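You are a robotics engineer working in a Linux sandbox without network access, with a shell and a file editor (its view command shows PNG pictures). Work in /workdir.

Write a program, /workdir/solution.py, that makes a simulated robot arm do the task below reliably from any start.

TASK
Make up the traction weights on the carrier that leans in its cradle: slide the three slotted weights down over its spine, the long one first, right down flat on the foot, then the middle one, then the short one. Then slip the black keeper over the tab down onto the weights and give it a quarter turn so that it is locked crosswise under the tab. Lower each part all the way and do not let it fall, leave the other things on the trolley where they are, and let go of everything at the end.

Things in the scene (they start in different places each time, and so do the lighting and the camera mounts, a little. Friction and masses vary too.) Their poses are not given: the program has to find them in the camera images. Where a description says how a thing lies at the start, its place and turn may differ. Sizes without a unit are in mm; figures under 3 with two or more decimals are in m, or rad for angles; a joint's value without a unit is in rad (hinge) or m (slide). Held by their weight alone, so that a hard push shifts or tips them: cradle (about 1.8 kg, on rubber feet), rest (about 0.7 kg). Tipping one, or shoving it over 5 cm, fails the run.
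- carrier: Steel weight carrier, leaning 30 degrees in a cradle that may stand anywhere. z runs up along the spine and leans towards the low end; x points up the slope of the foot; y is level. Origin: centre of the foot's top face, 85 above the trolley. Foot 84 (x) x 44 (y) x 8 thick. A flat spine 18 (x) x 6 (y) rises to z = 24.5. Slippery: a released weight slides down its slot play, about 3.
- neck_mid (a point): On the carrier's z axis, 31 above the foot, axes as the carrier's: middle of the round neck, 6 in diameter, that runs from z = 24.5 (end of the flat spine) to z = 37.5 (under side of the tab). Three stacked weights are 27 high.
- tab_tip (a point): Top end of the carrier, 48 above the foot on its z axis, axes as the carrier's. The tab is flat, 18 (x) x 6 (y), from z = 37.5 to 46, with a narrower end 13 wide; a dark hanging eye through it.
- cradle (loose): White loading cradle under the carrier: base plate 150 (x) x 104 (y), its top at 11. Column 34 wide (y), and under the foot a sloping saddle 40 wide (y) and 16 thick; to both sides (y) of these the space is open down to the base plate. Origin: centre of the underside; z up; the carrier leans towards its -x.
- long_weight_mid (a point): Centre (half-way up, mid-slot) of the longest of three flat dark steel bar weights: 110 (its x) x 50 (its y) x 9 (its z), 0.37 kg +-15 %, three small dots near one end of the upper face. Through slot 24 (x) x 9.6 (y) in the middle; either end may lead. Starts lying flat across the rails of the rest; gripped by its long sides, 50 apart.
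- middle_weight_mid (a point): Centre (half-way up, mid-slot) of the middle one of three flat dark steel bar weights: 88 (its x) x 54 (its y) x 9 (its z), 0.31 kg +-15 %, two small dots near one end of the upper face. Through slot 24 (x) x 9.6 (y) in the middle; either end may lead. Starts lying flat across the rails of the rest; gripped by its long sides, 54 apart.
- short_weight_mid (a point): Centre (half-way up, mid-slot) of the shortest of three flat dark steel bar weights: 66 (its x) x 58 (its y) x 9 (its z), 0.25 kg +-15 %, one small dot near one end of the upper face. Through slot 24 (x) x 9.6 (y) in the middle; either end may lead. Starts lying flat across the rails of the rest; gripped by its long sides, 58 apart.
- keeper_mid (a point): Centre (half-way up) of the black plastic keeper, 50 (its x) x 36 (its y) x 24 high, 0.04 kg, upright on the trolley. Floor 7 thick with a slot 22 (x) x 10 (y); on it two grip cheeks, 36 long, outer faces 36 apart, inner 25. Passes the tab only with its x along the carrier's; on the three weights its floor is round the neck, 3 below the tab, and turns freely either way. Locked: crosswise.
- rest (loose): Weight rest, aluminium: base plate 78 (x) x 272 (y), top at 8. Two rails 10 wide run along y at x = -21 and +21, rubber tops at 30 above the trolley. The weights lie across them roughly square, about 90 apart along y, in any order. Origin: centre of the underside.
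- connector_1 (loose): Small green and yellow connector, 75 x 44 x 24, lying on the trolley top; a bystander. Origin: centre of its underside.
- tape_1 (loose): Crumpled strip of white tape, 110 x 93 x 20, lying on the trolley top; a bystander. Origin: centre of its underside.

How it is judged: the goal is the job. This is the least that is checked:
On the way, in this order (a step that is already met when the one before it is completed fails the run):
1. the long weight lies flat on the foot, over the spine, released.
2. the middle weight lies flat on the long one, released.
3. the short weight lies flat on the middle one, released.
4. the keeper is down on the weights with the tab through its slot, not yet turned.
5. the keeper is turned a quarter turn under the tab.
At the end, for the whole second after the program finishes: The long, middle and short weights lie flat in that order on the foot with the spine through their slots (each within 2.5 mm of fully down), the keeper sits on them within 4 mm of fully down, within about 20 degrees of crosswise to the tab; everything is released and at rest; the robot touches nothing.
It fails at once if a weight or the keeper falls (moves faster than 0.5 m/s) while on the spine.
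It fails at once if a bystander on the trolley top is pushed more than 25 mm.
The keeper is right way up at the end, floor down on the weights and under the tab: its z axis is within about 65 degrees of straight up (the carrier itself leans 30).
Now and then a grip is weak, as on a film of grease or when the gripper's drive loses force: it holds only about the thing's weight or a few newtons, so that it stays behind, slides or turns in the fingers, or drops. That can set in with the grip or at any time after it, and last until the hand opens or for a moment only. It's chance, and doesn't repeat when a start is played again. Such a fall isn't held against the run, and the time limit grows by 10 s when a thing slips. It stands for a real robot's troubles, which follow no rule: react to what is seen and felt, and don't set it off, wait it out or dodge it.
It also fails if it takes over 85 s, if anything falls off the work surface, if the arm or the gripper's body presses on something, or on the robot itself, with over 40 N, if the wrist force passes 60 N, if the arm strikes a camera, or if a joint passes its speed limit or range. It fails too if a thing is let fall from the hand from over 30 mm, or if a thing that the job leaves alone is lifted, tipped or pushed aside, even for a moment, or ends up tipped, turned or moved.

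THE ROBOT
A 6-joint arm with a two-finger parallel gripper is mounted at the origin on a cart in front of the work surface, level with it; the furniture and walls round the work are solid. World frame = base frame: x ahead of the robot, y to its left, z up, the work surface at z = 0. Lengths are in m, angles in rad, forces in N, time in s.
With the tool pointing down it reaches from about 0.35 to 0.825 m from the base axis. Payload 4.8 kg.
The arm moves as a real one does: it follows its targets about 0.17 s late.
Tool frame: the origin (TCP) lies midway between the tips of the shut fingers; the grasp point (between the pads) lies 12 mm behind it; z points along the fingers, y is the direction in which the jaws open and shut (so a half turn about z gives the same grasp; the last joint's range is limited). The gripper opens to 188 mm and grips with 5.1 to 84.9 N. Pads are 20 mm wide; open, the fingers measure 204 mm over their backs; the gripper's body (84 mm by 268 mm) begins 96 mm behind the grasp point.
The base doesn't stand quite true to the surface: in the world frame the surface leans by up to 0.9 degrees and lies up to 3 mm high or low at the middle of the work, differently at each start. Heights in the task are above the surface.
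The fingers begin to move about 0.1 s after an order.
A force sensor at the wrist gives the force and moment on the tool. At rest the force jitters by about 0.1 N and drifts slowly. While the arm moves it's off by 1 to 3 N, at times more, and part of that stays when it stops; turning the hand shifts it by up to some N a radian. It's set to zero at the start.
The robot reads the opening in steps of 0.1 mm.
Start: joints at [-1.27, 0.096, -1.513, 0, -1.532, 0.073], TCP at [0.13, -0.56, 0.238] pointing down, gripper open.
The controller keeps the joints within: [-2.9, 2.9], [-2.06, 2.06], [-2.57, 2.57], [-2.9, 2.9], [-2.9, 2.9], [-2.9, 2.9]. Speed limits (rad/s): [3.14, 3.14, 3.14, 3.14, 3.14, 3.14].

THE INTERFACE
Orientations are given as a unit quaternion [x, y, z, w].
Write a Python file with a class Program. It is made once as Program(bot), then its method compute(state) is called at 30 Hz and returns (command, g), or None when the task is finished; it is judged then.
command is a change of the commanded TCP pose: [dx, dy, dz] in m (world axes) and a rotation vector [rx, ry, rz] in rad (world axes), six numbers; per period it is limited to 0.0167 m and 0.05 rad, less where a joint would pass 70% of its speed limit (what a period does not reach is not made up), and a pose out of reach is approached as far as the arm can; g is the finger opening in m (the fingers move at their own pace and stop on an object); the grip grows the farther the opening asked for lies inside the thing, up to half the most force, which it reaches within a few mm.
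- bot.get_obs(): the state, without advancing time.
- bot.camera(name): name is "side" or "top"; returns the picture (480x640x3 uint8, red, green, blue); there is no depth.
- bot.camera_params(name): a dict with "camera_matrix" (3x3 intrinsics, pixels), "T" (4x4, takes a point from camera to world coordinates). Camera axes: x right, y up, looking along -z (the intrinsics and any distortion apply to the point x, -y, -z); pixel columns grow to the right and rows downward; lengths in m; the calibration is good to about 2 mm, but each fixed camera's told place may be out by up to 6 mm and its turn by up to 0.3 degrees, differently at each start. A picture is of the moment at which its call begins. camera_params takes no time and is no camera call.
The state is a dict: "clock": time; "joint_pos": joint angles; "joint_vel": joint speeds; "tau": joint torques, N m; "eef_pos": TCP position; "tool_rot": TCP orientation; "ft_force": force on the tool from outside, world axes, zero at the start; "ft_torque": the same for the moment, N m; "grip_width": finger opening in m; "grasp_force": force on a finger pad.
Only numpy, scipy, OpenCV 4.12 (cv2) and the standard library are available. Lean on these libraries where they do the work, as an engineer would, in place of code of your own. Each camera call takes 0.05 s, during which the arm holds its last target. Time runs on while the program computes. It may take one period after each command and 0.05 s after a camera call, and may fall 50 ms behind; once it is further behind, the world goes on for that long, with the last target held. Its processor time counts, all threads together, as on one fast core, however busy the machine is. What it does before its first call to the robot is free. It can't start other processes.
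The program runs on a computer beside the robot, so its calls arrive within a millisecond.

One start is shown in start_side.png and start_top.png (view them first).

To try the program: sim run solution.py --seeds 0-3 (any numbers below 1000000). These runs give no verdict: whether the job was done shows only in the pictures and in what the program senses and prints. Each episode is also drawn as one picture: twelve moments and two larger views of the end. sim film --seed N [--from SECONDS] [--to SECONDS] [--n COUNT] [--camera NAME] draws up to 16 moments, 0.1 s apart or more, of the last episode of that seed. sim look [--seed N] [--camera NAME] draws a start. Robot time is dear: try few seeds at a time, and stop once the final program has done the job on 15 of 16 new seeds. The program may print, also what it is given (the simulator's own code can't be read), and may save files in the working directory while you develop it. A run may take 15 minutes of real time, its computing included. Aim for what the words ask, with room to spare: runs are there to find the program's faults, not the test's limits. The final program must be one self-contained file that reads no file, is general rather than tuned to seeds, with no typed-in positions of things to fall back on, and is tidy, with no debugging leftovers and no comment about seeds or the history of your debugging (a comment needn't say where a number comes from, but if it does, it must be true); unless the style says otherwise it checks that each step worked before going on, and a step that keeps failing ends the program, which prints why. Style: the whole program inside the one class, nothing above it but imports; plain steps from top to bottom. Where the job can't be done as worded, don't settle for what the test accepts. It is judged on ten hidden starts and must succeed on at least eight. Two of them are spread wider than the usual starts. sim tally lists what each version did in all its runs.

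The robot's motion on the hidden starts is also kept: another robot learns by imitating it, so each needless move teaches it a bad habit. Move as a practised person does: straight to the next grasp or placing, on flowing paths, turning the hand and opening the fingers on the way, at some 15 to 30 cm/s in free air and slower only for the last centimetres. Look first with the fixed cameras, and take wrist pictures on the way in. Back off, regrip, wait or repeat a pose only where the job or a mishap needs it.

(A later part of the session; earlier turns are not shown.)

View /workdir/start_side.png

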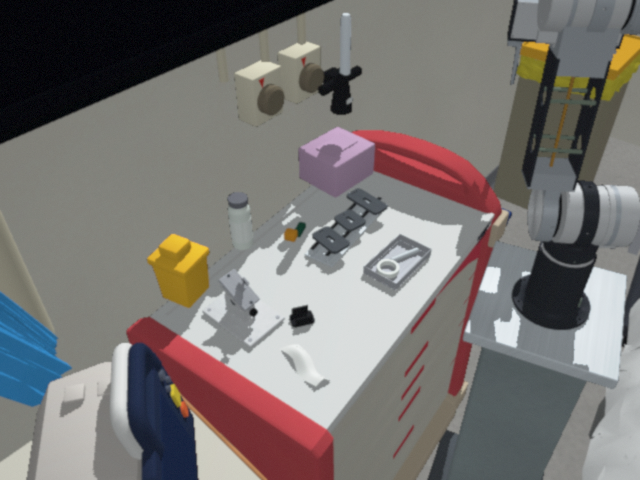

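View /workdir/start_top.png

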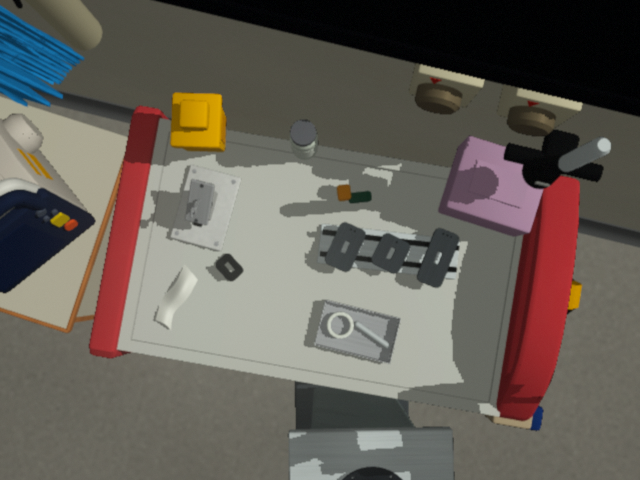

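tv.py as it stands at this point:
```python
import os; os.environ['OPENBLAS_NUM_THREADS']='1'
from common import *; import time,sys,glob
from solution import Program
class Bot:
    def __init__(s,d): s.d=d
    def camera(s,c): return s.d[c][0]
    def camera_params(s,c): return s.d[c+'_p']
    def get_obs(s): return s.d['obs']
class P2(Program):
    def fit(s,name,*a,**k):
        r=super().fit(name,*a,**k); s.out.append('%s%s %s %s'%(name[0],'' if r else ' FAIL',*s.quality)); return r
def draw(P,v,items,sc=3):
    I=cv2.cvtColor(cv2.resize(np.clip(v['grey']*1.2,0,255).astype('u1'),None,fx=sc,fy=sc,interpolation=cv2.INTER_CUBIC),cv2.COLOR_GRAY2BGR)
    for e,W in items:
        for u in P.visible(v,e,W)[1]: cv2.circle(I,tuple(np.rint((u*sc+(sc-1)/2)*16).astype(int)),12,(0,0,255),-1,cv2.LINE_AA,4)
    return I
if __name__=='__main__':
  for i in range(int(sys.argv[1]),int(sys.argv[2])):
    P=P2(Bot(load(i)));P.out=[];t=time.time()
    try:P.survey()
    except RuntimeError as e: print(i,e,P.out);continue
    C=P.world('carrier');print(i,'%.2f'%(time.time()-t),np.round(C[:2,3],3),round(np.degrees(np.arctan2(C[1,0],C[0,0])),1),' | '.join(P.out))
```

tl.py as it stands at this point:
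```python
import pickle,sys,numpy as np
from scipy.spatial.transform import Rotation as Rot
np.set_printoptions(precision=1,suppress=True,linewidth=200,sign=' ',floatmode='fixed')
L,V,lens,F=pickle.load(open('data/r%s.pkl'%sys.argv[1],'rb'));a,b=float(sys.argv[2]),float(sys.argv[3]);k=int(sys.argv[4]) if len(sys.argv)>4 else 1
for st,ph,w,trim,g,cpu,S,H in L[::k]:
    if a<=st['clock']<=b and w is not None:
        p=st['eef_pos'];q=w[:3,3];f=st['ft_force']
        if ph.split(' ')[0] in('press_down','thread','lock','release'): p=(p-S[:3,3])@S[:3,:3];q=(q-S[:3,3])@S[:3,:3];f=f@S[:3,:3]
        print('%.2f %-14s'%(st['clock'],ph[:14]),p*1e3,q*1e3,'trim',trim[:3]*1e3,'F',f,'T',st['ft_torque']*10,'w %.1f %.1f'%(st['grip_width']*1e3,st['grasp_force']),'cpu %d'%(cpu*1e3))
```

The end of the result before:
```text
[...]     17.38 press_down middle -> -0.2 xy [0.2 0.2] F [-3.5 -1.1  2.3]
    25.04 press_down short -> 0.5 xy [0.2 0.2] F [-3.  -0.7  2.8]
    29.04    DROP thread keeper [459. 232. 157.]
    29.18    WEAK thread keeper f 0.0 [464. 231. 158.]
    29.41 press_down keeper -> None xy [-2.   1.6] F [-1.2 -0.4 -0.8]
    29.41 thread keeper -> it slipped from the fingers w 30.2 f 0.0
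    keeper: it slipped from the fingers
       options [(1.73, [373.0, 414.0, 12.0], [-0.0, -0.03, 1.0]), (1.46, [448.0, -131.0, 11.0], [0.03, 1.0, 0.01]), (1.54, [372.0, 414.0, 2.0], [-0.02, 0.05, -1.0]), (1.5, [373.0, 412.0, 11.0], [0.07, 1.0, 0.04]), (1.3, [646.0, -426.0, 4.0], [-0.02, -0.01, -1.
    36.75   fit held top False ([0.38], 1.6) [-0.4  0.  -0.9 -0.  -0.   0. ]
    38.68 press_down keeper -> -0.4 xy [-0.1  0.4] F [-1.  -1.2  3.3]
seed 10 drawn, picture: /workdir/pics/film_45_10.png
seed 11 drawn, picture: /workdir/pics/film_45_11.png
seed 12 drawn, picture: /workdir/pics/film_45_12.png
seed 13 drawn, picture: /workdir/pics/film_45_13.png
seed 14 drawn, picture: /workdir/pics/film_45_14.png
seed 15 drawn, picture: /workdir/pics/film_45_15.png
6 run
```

```bash
cd /workdir; for i in 10 11 12 13 14 15; do cp data/r$i.pkl keep/b$i.pkl 2>/dev/null; done; cat > hv.py <<'E'
from tv import *
exec(open('t5.py').read().split('o=[]')[0])
L,V,lens,F=pickle.load(open(sys.argv[1],'rb'));o=[]
for k,(t,ph,c,g,tool,gap,pose,cov) in enumerate(V):
    if not float(sys.argv[2])<t<float(sys.argv[3]) or ph.startswith('pick') or (c=='side' and not ph.startswith('rec')) or k+1==len(V): continue
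    P=Program(Bot(load(0)));P.pose=dict([v[6] for v in V[k:] if v[0]>t+.2 or v is V[-1]][0]);x=mk(c,g,tool,gap);n=ph.split(' ')[-1]
    if n not in P.SIZE: continue
    W=P.world(n) if ph.startswith('rec') else tool@[l[7] for l in L if l[0]['clock']>t+.12][0]
    I=draw(P,x,[(n,W)],5);u,w=(P.project(c,P.spine()[:3,3]+P.spine()[:3,2]*.04)*5).astype(int);I=I[w-200:w+200,u-160:u+160].copy();cv2.putText(I,'%.1f %s'%(t,ph),(5,20),0,.6,(255,0,0),2);o.append(I)
while len(o)%6:o.append(o[0]*0)
cv2.imwrite('z1.png',cv2.vconcat([cv2.hconcat(o[i:i+6]) for i in range(0,len(o),6)]))
print(L[-1][6][:3,3])
E
python3 hv.py keep/b14.pkl 0 48; python3 tl.py 14 12.6 19.2 3 | cut -c1-190; python3 tl.py 13 4.6 9.8 6; sim film --seed 10 --from 40 --to 43.2 --n 8
```

View /workdir/z1.png

View /workdir/pics/film_45_10.png

```text
[0.57245604 0.21770887 0.08379139]
12.64 pick middle    [ 414.1 -147.9   51.7] [ 412.9 -147.1   42.1] trim [-0.0 -0.0 -0.3] F [-0.3  0.2  0.3] T [ 0.1 -0.1 -0.2] w 76.0 0.0 cpu 0
12.74 pick middle    [ 413.7 -147.8   46.5] [ 412.9 -147.1   38.4] trim [-0.0 -0.0 -0.3] F [ 0.4  0.7 -0.4] T [ 0.1 -0.1  0.1] w 76.0 0.0 cpu 0
12.84 pick middle    [ 413.3 -147.7   42.1] [ 412.9 -147.1   35.4] trim [-0.0 -0.0 -0.3] F [ 0.2  0.5  0.1] T [ 0.1 -0.0  0.1] w 76.0 0.0 cpu 0
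12.94 pick middle    [ 413.0 -147.5   38.3] [ 412.9 -147.1   33.2] trim [-0.1  0.0 -0.3] F [-0.4  0.5  0.0] T [ 0.2 -0.2  0.1] w 76.0 0.0 cpu 0
13.04 pick middle    [ 412.8 -147.4   35.2] [ 412.9 -147.1   32.2] trim [-0.1  0.0 -0.3] F [-0.3  0.7 -0.6] T [ 0.2 -0.2  0.1] w 76.0 0.0 cpu 1
13.14 pick middle    [ 412.7 -147.4   33.2] [ 412.9 -147.1   32.2] trim [-0.1  0.1 -0.3] F [ 0.1  0.5 -0.1] T [ 0.2 -0.1  0.0] w 76.0 0.0 cpu 0
13.24 pick middle    [ 412.7 -147.4   32.2] [ 412.9 -147.1   32.2] trim [-0.0  0.1 -0.3] F [-0.1  0.6 -0.2] T [ 0.0 -0.3  0.1] w 76.0 0.0 cpu 0
13.34 pick middle    [ 412.7 -147.3   31.9] [ 412.9 -147.1   32.2] trim [-0.0  0.1 -0.3] F [-0.1  0.2 -0.0] T [ 0.0 -0.2 -0.0] w 67.8 0.0 cpu 0
13.44 carry middle   [ 412.9 -147.1   31.8] [ 412.9 -147.1   32.4] trim [-0.0  0.1 -0.2] F [-0.3 -0.6 -0.7] T [-1.4 -0.4  0.1] w 53.5 42.4 cpu 0
13.54 carry middle   [ 412.9 -147.1   31.8] [ 412.9 -147.1   36.4] trim [-0.0  0.1 -0.2] F [-0.1  0.4  0.1] T [ 0.6 -0.6  0.2] w 53.5 42.4 cpu 0
13.64 carry middle   [ 412.8 -147.1   31.7] [ 412.9 -147.1   44.9] trim [-0.0  0.1 -0.1] F [ 1.1  0.1 -1.0] T [-0.1 -3.1  0.0] w 53.5 42.4 cpu 0
13.74 carry middle   [ 408.6 -146.0   32.7] [ 412.9 -147.1   57.2] trim [-0.0  0.1 -0.1] F [-0.5 -0.3 -5.7] T [ 0.1  0.3  0.0] w 53.5 42.4 cpu 0
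13.84 carry middle   [ 405.9 -145.4   41.8] [ 413.8 -144.4   72.3] trim [-0.0  0.1 -0.1] F [-0.8 -0.7 -4.3] T [ 0.3  1.1 -0.1] w 53.5 42.4 cpu 0
13.94 carry middle   [ 410.7 -146.5   55.8] [ 416.5 -136.3   88.9] trim [-0.0  0.1 -0.1] F [-0.2 -0.7 -2.9] T [-1.3  0.3 -0.0] w 53.5 42.4 cpu 0
14.04 carry middle   [ 414.5 -143.5   72.2] [ 420.9 -123.1  105.8] trim [-0.0  0.1 -0.1] F [ 0.3 -0.4 -3.6] T [-1.1  0.3 -0.1] w 53.5 42.4 cpu 0
14.14 carry middle   [ 417.4 -134.7   88.9] [ 427.0 -105.3  121.5] trim [-0.0  0.1 -0.1] F [ 0.7 -1.4 -3.8] T [-1.0  0.5 -0.1] w 53.5 42.4 cpu 0
14.24 carry middle   [ 422.2 -120.9  105.5] [434.4 -83.2 134.9] trim [-0.0  0.1 -0.1] F [ 0.9  0.6 -3.2] T [-0.9  0.5  0.0] w 53.5 42.4 cpu 1
14.34 carry middle   [ 426.2 -102.0  121.0] [443.0 -57.7 144.7] trim [-0.0  0.1 -0.1] F [ 0.1  0.5 -3.9] T [-0.2  0.3 -0.1] w 53.5 42.4 cpu 0
14.44 carry middle   [434.8 -80.4 136.5] [452.5 -29.4 150.3] trim [-0.0  0.1 -0.1] F [-1.0  0.2 -0.5] T [-0.4  1.3 -0.1] w 53.5 42.4 cpu 0
14.54 carry middle   [443.3 -55.2 146.3] [ 462.7    0.7  151.3] trim [-0.0  0.1 -0.1] F [-1.6 -2.2 -3.5] T [-0.1  2.5 -0.1] w 53.5 42.4 cpu 1
14.64 carry middle   [452.7 -27.4 151.6] [ 473.2   31.8  151.3] trim [-0.0  0.1 -0.1] F [-1.3 -2.2 -2.3] T [ 0.3  3.1 -0.2] w 53.5 42.4 cpu 0
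14.74 carry middle   [ 462.4    2.2  153.2] [ 483.7   62.9  151.3] trim [-0.0  0.1 -0.1] F [-0.6 -1.5 -3.0] T [ 0.4  4.0  0.0] w 53.5 42.4 cpu 0
14.84 carry middle   [ 472.6   32.6  153.5] [ 493.8   93.1  151.3] trim [-0.0  0.1 -0.1] F [ 0.3  0.6 -2.3] T [ 0.4  4.8 -0.1] w 53.5 42.4 cpu 0
14.94 carry middle   [ 482.8   63.0  153.5] [ 503.4  121.5  151.3] trim [-0.0  0.1 -0.1] F [-1.0 -0.0 -1.3] T [ 0.3  5.6  0.0] w 53.5 42.4 cpu 0
15.04 carry middle   [ 492.7   92.8  154.9] [ 512.0  147.1  151.3] trim [-0.0  0.1 -0.1] F [-1.5 -1.5 -0.9] T [-0.1  6.9 -0.1] w 53.5 42.4 cpu 0
15.14 carry middle   [ 502.1  122.3  156.0] [ 519.5  169.2  151.3] trim [-0.0  0.1 -0.1] F [ 2.4 -0.6 -2.3] T [-0.1  7.0 -0.1] w 53.5 42.4 cpu 0
15.24 carry middle   [ 509.7  149.7  156.0] [ 525.6  187.3  151.3] trim [-0.0  0.1 -0.1] F [-0.7  1.8 -2.0] T [ 0.7  7.8  0.5] w 53.5 42.4 cpu 0
15.34 carry middle   [ 516.8  171.1  156.0] [ 530.1  200.6  151.3] trim [-0.0  0.1 -0.1] F [ 0.2  1.3 -3.2] T [ 0.1  8.3  0.4] w 53.5 42.4 cpu 0
15.44 carry middle   [ 522.4  188.7  155.8] [ 532.8  208.8  151.3] trim [-0.0  0.1 -0.1] F [ 0.1  0.9 -2.5] T [-0.3  9.2  0.3] w 53.5 42.4 cpu 0
15.59 carry middle   [ 529.6  205.7  154.6] [ 533.8  211.6  151.3] trim [-0.0  0.1 -0.1] F [ 0.6  0.9 -1.7] T [-0.0  8.6  0.7] w 53.5 42.4 cpu 9
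15.74 thread middle  [-1.3 -0.8 79.7] [-1.1  0.0 76.6] trim [-0.0  0.1 -0.1] F [-1.6  0.6 -2.4] T [-1.2  9.5 -0.1] w 53.5 42.4 cpu 0
15.84 thread middle  [-0.8 -0.2 78.4] [-3.6  0.0 73.1] trim [-0.0  0.1 -0.1] F [-1.3  0.4 -2.2] T [-1.3  9.1  0.0] w 53.5 42.4 cpu 0
15.94 thread middle  [-1.9 -0.2 76.1] [-6.4  0.0 69.1] trim [ 0.0  0.2 -0.1] F [-1.6  0.2 -1.7] T [-1.3  9.2 -0.0] w 53.5 42.4 cpu 0
16.04 press_down mid [-4.4 -0.2 72.5] [-8.3 -0.0 63.5] trim [ 0.0  0.2 -0.1] F [-1.9  0.3 -1.7] T [-1.4  9.6 -0.1] w 53.5 42.4 cpu 0
16.14 press_down mid [-6.8 -0.2 67.9] [-8.5 -0.0 60.1] trim [ 0.0  0.2 -0.1] F [-1.7 -0.2 -2.0] T [-1.6  9.6 -0.2] w 53.5 42.4 cpu 0
16.24 press_down mid [-8.6  0.3 63.4] [-8.5 -0.0 57.1] trim [ 0.0  0.2 -0.1] F [-1.7 -0.4 -2.7] T [-1.6  9.8 -0.1] w 53.5 42.4 cpu 0
16.34 press_down mid [-8.9  1.2 60.1] [-8.5 -0.0 54.1] trim [ 0.0  0.2 -0.1] F [-1.4  0.1 -2.6] T [-1.3  9.6 -0.2] w 53.5 42.4 cpu 0
16.44 press_down mid [-9.0  1.8 57.0] [-8.5 -0.0 51.1] trim [ 0.1  0.0 -0.1] F [-1.0 -0.2 -2.6] T [-1.3  9.7 -0.0] w 53.5 42.4 cpu 0
16.54 press_down mid [-9.0  1.5 53.9] [-8.5 -0.0 48.1] trim [ 0.2 -0.1 -0.1] F [-1.4  0.6 -2.2] T [-1.3  9.5  0.0] w 53.5 42.4 cpu 0
16.64 press_down mid [-8.9  0.9 50.8] [-8.5 -0.0 45.1] trim [ 0.2 -0.2 -0.1] F [-0.8  0.9 -3.0] T [-1.4  9.6 -0.1] w 53.5 42.4 cpu 1
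16.74 thread middle  [-8.1  0.6 48.8] [-8.8  0.6 49.7] trim [ 0.3 -0.3 -0.1] F [-3.6  0.2 17.0] T [-1.4 14.1  0.2] w 53.5 42.4 cpu 1
16.84 thread middle  [-7.6  0.5 48.4] [-8.8  0.6 51.6] trim [ 0.3 -0.3 -0.3] F [-3.7  0.4 19.7] T [-1.2 12.4  0.3] w 53.5 42.4 cpu 0
16.94 thread middle  [-7.6  0.5 48.6] [-8.8  0.6 53.1] trim [ 0.2 -0.3 -0.4] F [-2.8  0.7 13.6] T [-0.3 12.1  0.8] w 53.5 42.4 cpu 1
17.09 thread middle  [-8.2 -0.5 49.7] [-8.5  0.6 53.2] trim [ 0.1 -0.3 -0.3] F [-0.7  0.5 -0.2] T [-0.7  8.3  0.1] w 53.5 42.4 cpu 0
17.19 thread middle  [-9.1 -1.5 50.4] [-7.1  0.4 53.2] trim [-0.1 -0.1 -0.0] F [-1.5  0.1 -2.5] T [-1.5  9.9 -0.4] w 53.5 42.4 cpu 0
17.29 thread middle  [-8.8 -1.4 51.2] [-5.1  0.2 53.2] trim [-0.2  0.0  0.2] F [-1.6  0.4 -2.4] T [-1.6  9.8 -0.2] w 53.5 42.4 cpu 1
17.39 thread middle  [-8.4 -1.3 51.6] [-3.6  0.1 53.2] trim [-0.2  0.2  0.4] F [-1.0  0.3 -2.3] T [-1.3  9.3 -0.2] w 53.5 42.4 cpu 0
17.49 thread middle  [-8.5 -1.3 51.6] [-3.1  0.0 53.2] trim [-0.1  0.4  0.6] F [-1.3  0.2 -2.2] T [-1.3  9.7 -0.1] w 53.5 42.4 cpu 0
17.59 press_down mid [-8.5 -1.3 51.6] [-3.1  0.0 51.2] trim [ 0.2  0.5  0.9] F [-1.6  0.3 -2.5] T [-1.4  9.9 -0.2] w 53.5 42.4 cpu 0
17.69 press_down mid [-6.1 -0.3 52.3] [-3.1  0.0 49.2] trim [ 0.4  0.6  1.2] F [-1.0  0.6 -2.1] T [-1.3  9.5 -0.0] w 53.5 42.4 cpu 1
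17.79 press_down mid [-3.0  1.1 52.7] [-3.1  0.0 47.2] trim [ 0.6  0.6  1.2] F [-1.2  0.8 -2.2] T [-1.2  9.1  0.2] w 53.5 42.4 cpu 0
17.89 press_down mid [-2.5  1.7 50.9] [-3.1  0.0 45.2] trim [ 0.6  0.5  1.0] F [-1.8  0.4 -2.2] T [-1.5  9.7 -0.0] w 53.5 42.4 cpu 0
17.99 press_down mid [-2.6  1.9 48.5] [-3.1  0.0 43.2] trim [ 0.7  0.3  0.8] F [-1.3  0.3 -2.3] T [-1.3  9.6 -0.1] w 53.5 42.4 cpu 0
18.09 press_down mid [-1.8  1.8 46.4] [-3.1  0.0 41.2] trim [ 0.7  0.2  0.7] F [ 0.1  0.2 -2.4] T [-0.5  7.7  0.1] w 53.5 42.4 cpu 0
18.19 press_down mid [-1.7  1.0 43.8] [-3.1  0.0 39.2] trim [ 0.7  0.0  0.5] F [ 0.1 -0.1 -2.5] T [-0.7  6.3 -0.1] w 53.5 42.4 cpu 0
18.29 press_down mid [-1.6  0.5 41.6] [-3.1  0.0 37.2] trim [ 0.6 -0.0  0.4] F [ 0.1  0.1 -1.8] T [-0.8  5.9 -0.1] w 53.5 42.4 cpu 1
18.39 press_down mid [-1.6 -0.0 39.4] [-3.1  0.0 35.2] trim [ 0.5 -0.1  0.3] F [ 0.6  0.2 -2.5] T [-0.6  5.1  0.0] w 53.5 42.4 cpu 0
18.49 press_down mid [-1.6 -0.7 37.3] [-3.1  0.0 33.2] trim [ 0.4 -0.0  0.2] F [ 1.3  0.3 -2.3] T [-0.3  4.3 -0.0] w 53.5 42.4 cpu 1
18.59 press_down mid [-1.6 -1.1 35.2] [-3.1  0.0 31.2] trim [ 0.3  0.0  0.1] F [ 1.2  0.7 -2.4] T [ 0.1  3.1  0.1] w 53.5 42.4 cpu 0
18.69 press_down mid [-1.6 -1.1 33.2] [-3.0  0.0 29.2] trim [ 0.2  0.1  0.1] F [ 2.0  0.1 -1.8] T [ 0.4  2.6  0.3] w 53.5 42.4 cpu 0
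18.79 press_down mid [-1.8 -1.1 31.1] [-2.9  0.0 27.2] trim [ 0.1  0.2 -0.0] F [ 2.2  0.5 -1.7] T [ 0.6  2.2  0.4] w 53.5 42.4 cpu 0
18.89 press_down mid [-4.7 -1.1 28.4] [-2.9  0.0 25.2] trim [ 0.1  0.3  0.0] F [-2.7 -0.2 -3.5] T [-1.5 11.7 -0.1] w 53.5 42.4 cpu 0
18.99 press_down mid [-4.3 -0.4 26.5] [-2.9  0.0 23.2] trim [ 0.2  0.4  0.1] F [-1.2  0.0 -2.0] T [-1.2  9.5  0.0] w 53.5 42.4 cpu 0
19.09 release middle [-3.4  0.1 25.5] [-4.0 -0.2 25.7] trim [ 0.2  0.4  0.2] F [-3.3 -1.0  9.4] T [-3.5 11.9 -1.3] w 53.5 42.4 cpu 0
19.19 release middle [-2.5  0.7 25.0] [-4.0 -0.2 25.7] trim [ 0.3  0.4  0.1] F [ 0.6  0.3 -0.3] T [-0.4  5.9  0.1] w 56.3 0.0 cpu 0
4.68 pick long      [ 516.6   21.4   42.4] [ 516.0   22.0   34.1] trim [ 0.2 -0.1  1.8] F [ 0.3  0.3 -1.6] T [ 0.4 -0.4 -0.1] w 72.0 0.0 cpu 0
4.88 pick long      [ 518.5   21.9   38.0] [ 515.9   22.1   31.8] trim [-0.2 -0.1  1.2] F [ 0.7  0.3 -1.5] T [ 0.6 -0.4 -0.0] w 72.0 0.0 cpu 0
5.08 pick long      [ 516.5   21.9   33.7] [ 515.9   22.1   31.8] trim [-0.4 -0.1  0.6] F [ 0.5 -0.2 -1.5] T [ 0.2 -0.3 -0.2] w 72.0 0.0 cpu 0
5.28 pick long      [ 515.7   21.9   32.5] [ 515.9   22.1   31.8] trim [-0.4 -0.0  0.4] F [ 0.4  0.3 -1.4] T [ 0.4 -0.2  0.1] w 72.0 0.0 cpu 0
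5.48 pick long      [ 515.6   22.2   32.1] [ 515.9   22.1   31.8] trim [-0.3 -0.0  0.4] F [ 5.0  8.8 -4.2] T [-3.3  2.0  0.0] w 49.8 11.2 cpu 0
5.68 carry long     [ 515.6   22.2   32.1] [ 515.9   22.1   41.4] trim [-0.3 -0.0  0.3] F [ 0.5  0.6 -1.7] T [ 1.6 -1.1 -0.1] w 49.4 42.4 cpu 0
5.88 carry long     [ 507.2   21.2   36.9] [ 516.1   24.0   67.3] trim [-0.3 -0.0  0.3] F [-0.2  0.4 -6.8] T [ 0.1 -0.2 -0.0] w 49.4 42.4 cpu 0
6.08 carry long     [ 516.6   23.6   66.6] [ 519.6   50.8  101.1] trim [-0.3 -0.0  0.3] F [ 2.6 -0.3 -5.7] T [ 0.6 -2.0 -0.1] w 49.4 42.4 cpu 0
6.28 carry long     [ 518.6   51.8  102.3] [ 526.5  103.1  132.2] trim [-0.3 -0.0  0.3] F [ 2.4 -0.5 -6.3] T [-0.6  0.5 -0.0] w 49.4 42.4 cpu 0
6.48 carry long     [ 526.5  103.2  134.5] [ 534.9  167.3  150.7] trim [-0.3 -0.0  0.3] F [ 1.6 -0.8 -4.8] T [ 0.8  2.6 -0.1] w 49.3 35.7 cpu 0
6.68 carry long     [ 534.5  165.8  151.7] [ 542.7  227.0  153.2] trim [-0.3 -0.0  0.3] F [-0.7 -0.6 -5.7] T [ 2.3  5.2 -0.0] w 48.5 42.4 cpu 0
6.88 carry long     [ 540.8  226.9  158.3] [ 547.9  266.8  153.2] trim [-0.3 -0.0  0.3] F [-0.8  0.1 -6.1] T [ 2.4  7.8 -0.1] w 48.5 42.4 cpu 0
7.18 thread long    [-0.3 -4.3 83.9] [-1.0 -0.7 78.3] trim [-0.3 -0.0  0.3] F [-2.4  1.4 -4.6] T [ 4.3  9.9  0.6] w 48.5 42.4 cpu 4
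7.38 thread long    [-0.9 -1.1 80.1] [-0.3 -0.2 72.5] trim [-0.3 -0.0  0.3] F [-2.0 -0.3 -4.8] T [ 3.4 10.7 -0.0] w 48.5 42.4 cpu 1
7.58 press_down lon [-1.6  0.8 73.3] [  0.3   0.2  63.2] trim [-0.1 -0.2  0.2] F [-2.9 -0.1 -4.6] T [  3.9  11.3   0.1] w 48.5 42.4 cpu 0
7.78 press_down lon [-0.9  0.5 63.9] [  0.3   0.2  57.1] trim [ 0.2 -0.4  0.1] F [-2.0  0.5 -5.1] T [  3.4  11.0   0.0] w 48.5 42.4 cpu 0
7.98 press_down lon [ 0.1 -0.0 57.0] [  0.3   0.2  51.1] trim [ 0.3 -0.4  0.1] F [-2.5 -0.0 -5.0] T [  3.5  10.9   0.0] w 48.5 42.4 cpu 0
8.18 press_down lon [ 0.5 -0.3 50.8] [  0.3   0.2  45.1] trim [ 0.3 -0.3  0.1] F [-2.7  0.6 -5.2] T [ 3.6 10.9 -0.0] w 48.5 42.4 cpu 0
8.38 press_down lon [ 0.5 -0.2 44.7] [  0.3   0.2  39.1] trim [ 0.3 -0.2  0.1] F [-2.7  0.7 -5.2] T [  3.6  10.9   0.1] w 48.5 42.4 cpu 0
8.58 press_down lon [ 0.5 -0.1 38.7] [  0.3   0.2  33.1] trim [ 0.3 -0.2  0.1] F [-2.5  0.5 -5.3] T [  3.5  11.0   0.0] w 48.5 42.4 cpu 0
8.78 press_down lon [ 0.4 -0.0 32.8] [  0.3   0.2  27.1] trim [ 0.3 -0.1  0.1] F [-2.6  0.5 -4.8] T [  3.4  11.0   0.0] w 48.5 42.4 cpu 0
8.98 press_down lon [  0.4   0.0  26.8] [  0.3   0.2  21.1] trim [ 0.3 -0.1  0.1] F [-3.1  0.2 -4.9] T [ 3.5 10.9 -0.1] w 48.5 42.4 cpu 0
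9.18 press_down lon [  0.4   0.0  20.8] [  0.3   0.2  15.1] trim [ 0.2 -0.0  0.1] F [-2.7  0.3 -5.0] T [ 3.5 10.9 -0.1] w 48.5 42.4 cpu 2
9.38 press_down lon [  0.4   0.1  14.8] [ 0.3  0.2  9.1] trim [ 0.2 -0.0  0.1] F [-3.1  0.2 -5.1] T [ 3.5 10.9 -0.1] w 48.5 42.4 cpu 0
9.58 press_down lon [ 0.3  0.1  8.9] [ 0.3  0.2  4.8] trim [ 0.2  0.0  0.1] F [-2.6  0.3 -4.8] T [ 3.5 10.9 -0.0] w 48.5 42.4 cpu 0
9.78 release long   [ 0.8  0.6  6.2] [ 0.6  0.3  6.3] trim [ 0.3 -0.0 -0.0] F [-4.1 -1.7  9.6] T [ 1.8 14.8 -1.5] w 48.6 42.5 cpu 0
picture: /workdir/pics/part_0_10.png
```

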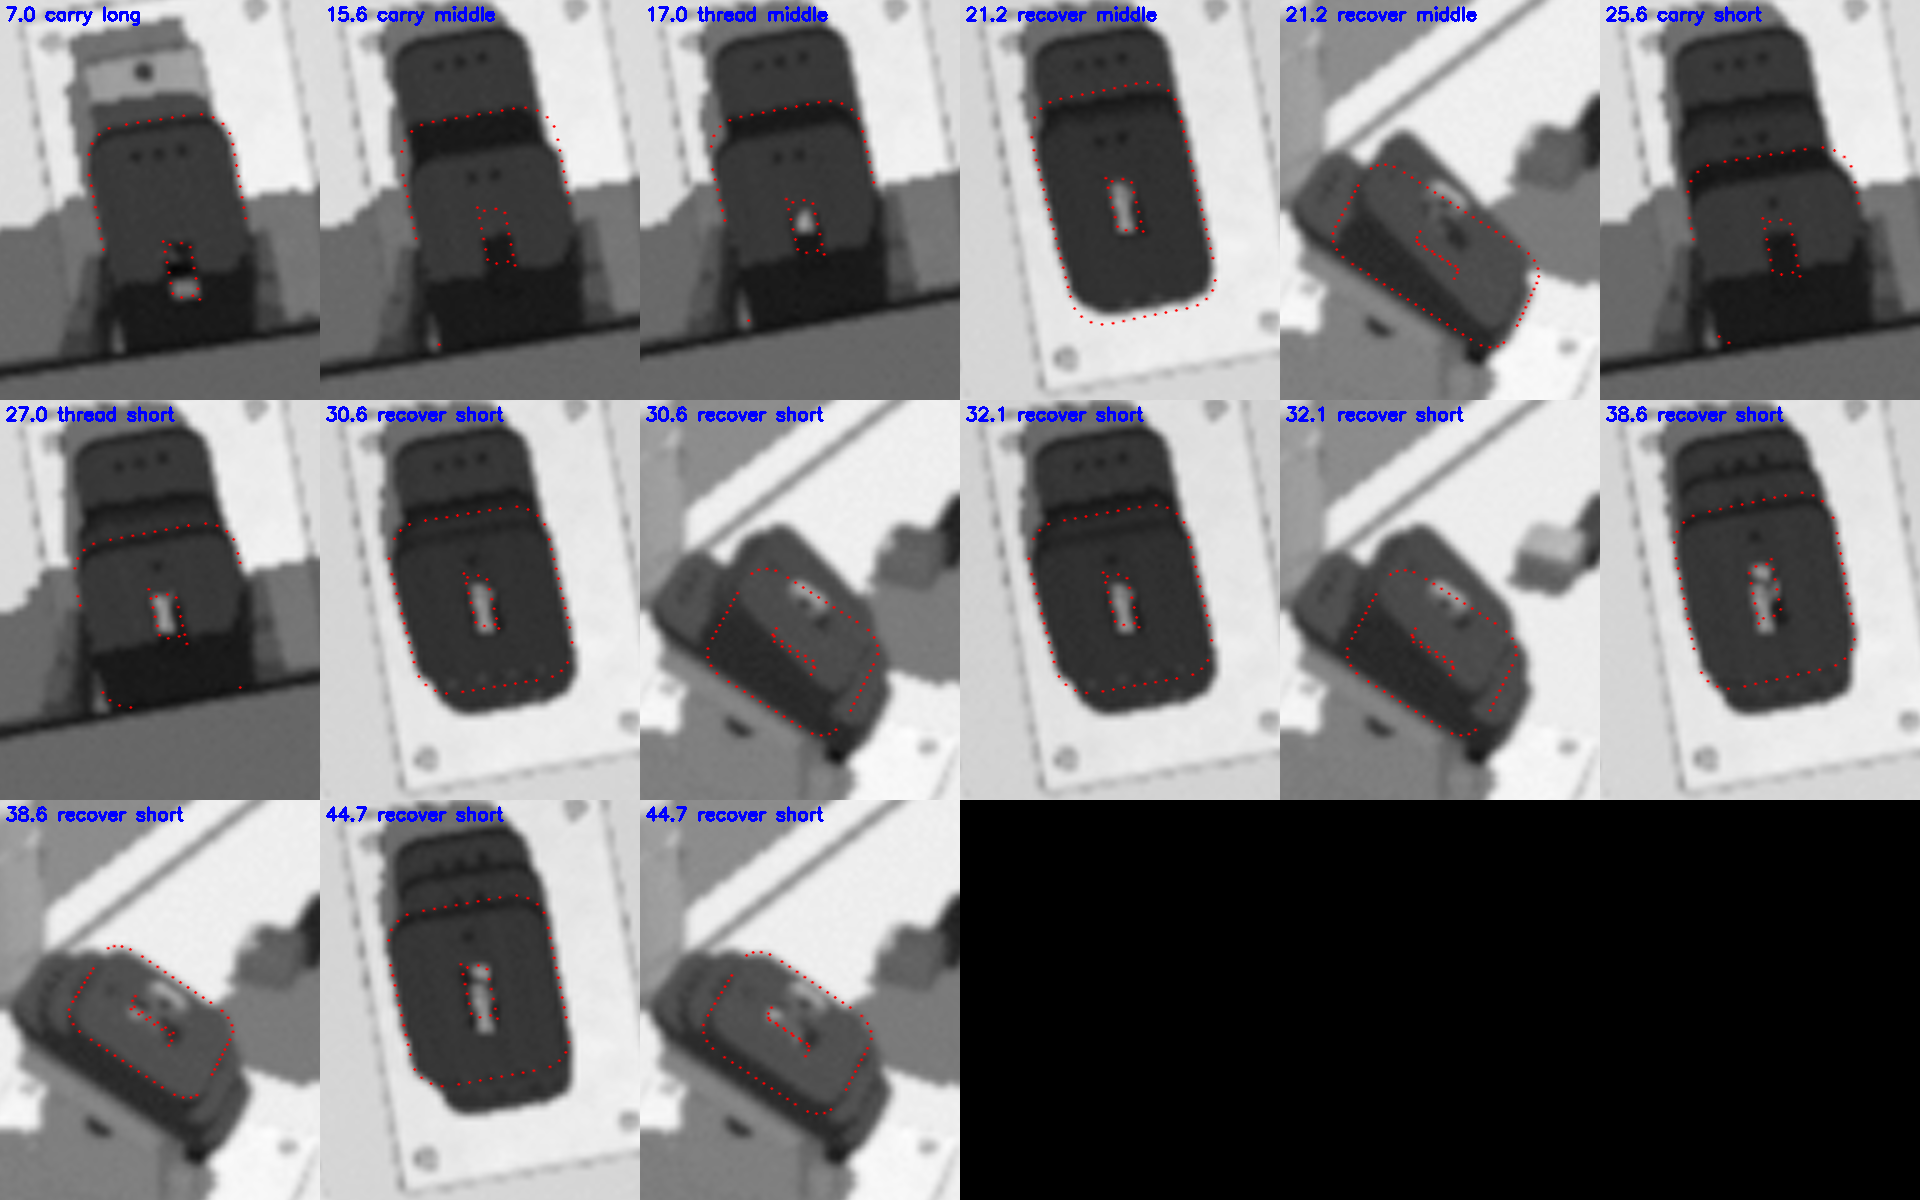

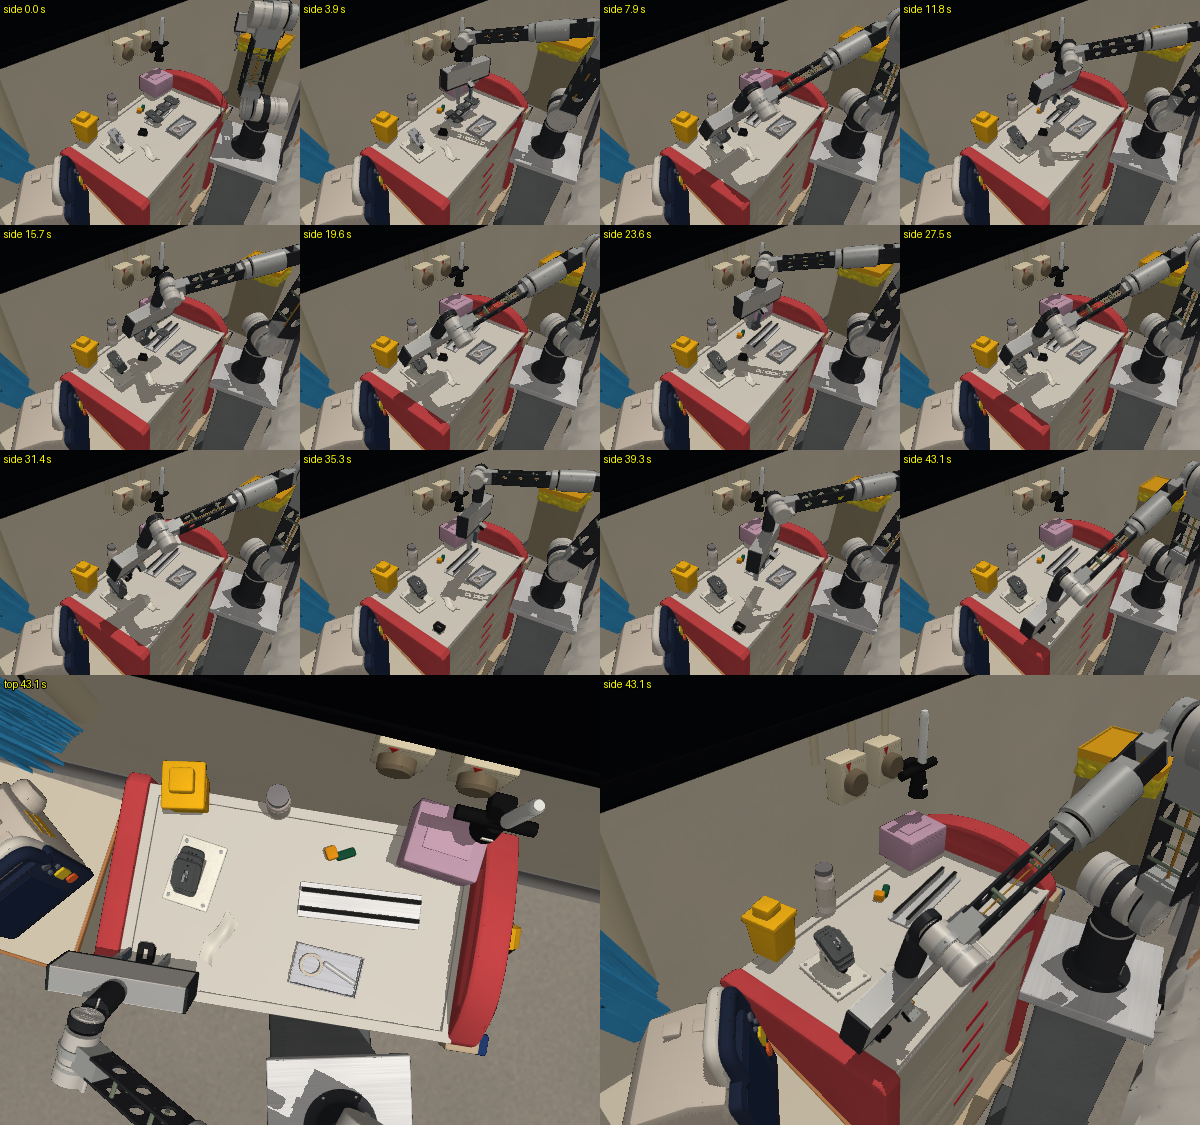

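```bash
cd /workdir; python3 - <<'E'
import pickle,glob,itertools,numpy as np
for f in sorted(glob.glob('keep/*.pkl'))+['data/r%d.pkl'%i for i in range(4)]:
    L=pickle.load(open(f,'rb'))[0];out=[]
    for k,g in itertools.groupby(L,lambda l:l[1].split(' ')[0] in('carry','thread','press_down','lock')):
        if k:
            g=list(g)[2:];F=np.array([l[0]['grasp_force'] for l in g]);w=np.array([l[0]['grip_width'] for l in g])*1e3
            if len(F) and F[-1]>1: out.append('%s %.0f/%.1f'%(g[0][1].split(' ')[-1][0],F.min(),np.ptp(w)))
    print(f,' | '.join(out))
L=pickle.load(open('keep/b13.pkl','rb'))[0]
print([(round(l[0]['grasp_force']),round(l[0]['grip_width']*1e3,1)) for l in L if 6.2<l[0]['clock']<6.8])
print([(round(l[0]['grasp_force']),round(l[0]['grip_width']*1e3,1)) for l in L if 36.5<l[0]['clock']<41.3][::4])
E
```

```text
keep/a4.pkl l 42/0.1 | m 42/0.0 | s 42/0.0 | k 42/0.0
keep/a5.pkl m 22/0.5 | s 42/0.0 | k 42/0.0 | k 41/0.0
keep/a6.pkl l 42/0.0 | m 42/0.0 | s 42/0.0
keep/a7.pkl m 42/0.0 | s 42/0.0 | k 42/0.0
keep/a8.pkl l 42/0.0 | m 42/0.0 | s 42/0.0
keep/a9.pkl l 42/0.0 | m 40/0.0 | s 42/0.0 | k 0/2.6
keep/b11.pkl l 42/0.0 | m 42/0.0 | s 42/0.0 | k 42/0.0
keep/b12.pkl l 42/0.0 | m 42/0.0 | s 42/0.0 | k 42/0.0
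keep/b13.pkl l 36/0.9 | m 42/0.0 | s 42/0.0 | k 22/0.1 | k 42/0.0
keep/b14.pkl l 42/0.0 | m 42/0.0 | s 42/0.0 | s 42/0.1 | k 42/0.0
keep/b15.pkl l 42/0.0 | m 42/0.0 | s 42/0.0 | k 42/0.0
data/r0.pkl l 42/0.0 | m 42/0.0 | s 42/0.0 | k 42/0.0
data/r1.pkl l 42/0.0 | m 42/0.0 | s 42/0.0 | k 42/0.0
data/r2.pkl l 42/0.0 | m 42/0.0 | s 6/0.4 | s 42/0.0 | k 42/0.0
data/r3.pkl l 42/0.0 | m 42/0.0 | s 42/0.0 | k 4/0.4 | k 42/0.0
[(42, 49.4), (42, 49.4), (42, 49.4), (42, 49.4), (42, 49.4), (42, 49.4), (40, 49.4), (37, 49.4), (36, 49.3), (42, 48.8), (42, 48.5), (42, 48.5), (42, 48.5), (42, 48.5), (42, 48.5), (42, 48.5), (42, 48.5), (42, 48.5)]
[(0, 43.1), (42, 35.8), (23, 35.9), (22, 35.9), (22, 35.9), (22, 35.9), (22, 35.9), (22, 35.9), (22, 35.9), (22, 35.9), (22, 35.9), (22, 35.9), (22, 35.9), (22, 35.9), (22, 35.9), (22, 35.9), (22, 35.9), (22, 35.9), (22, 35.9), (22, 35.9), (22, 35.9), (22, 35.9), (22, 35.9), (22, 35.9), (22, 35.9), (22, 35.9), (22, 35.9), (22, 35.9), (22, 35.9), (22, 35.9), (22, 35.9), (22, 35.9), (22, 35.9), (22, 35.9), (22, 35.9), (22, 35.9)]
```

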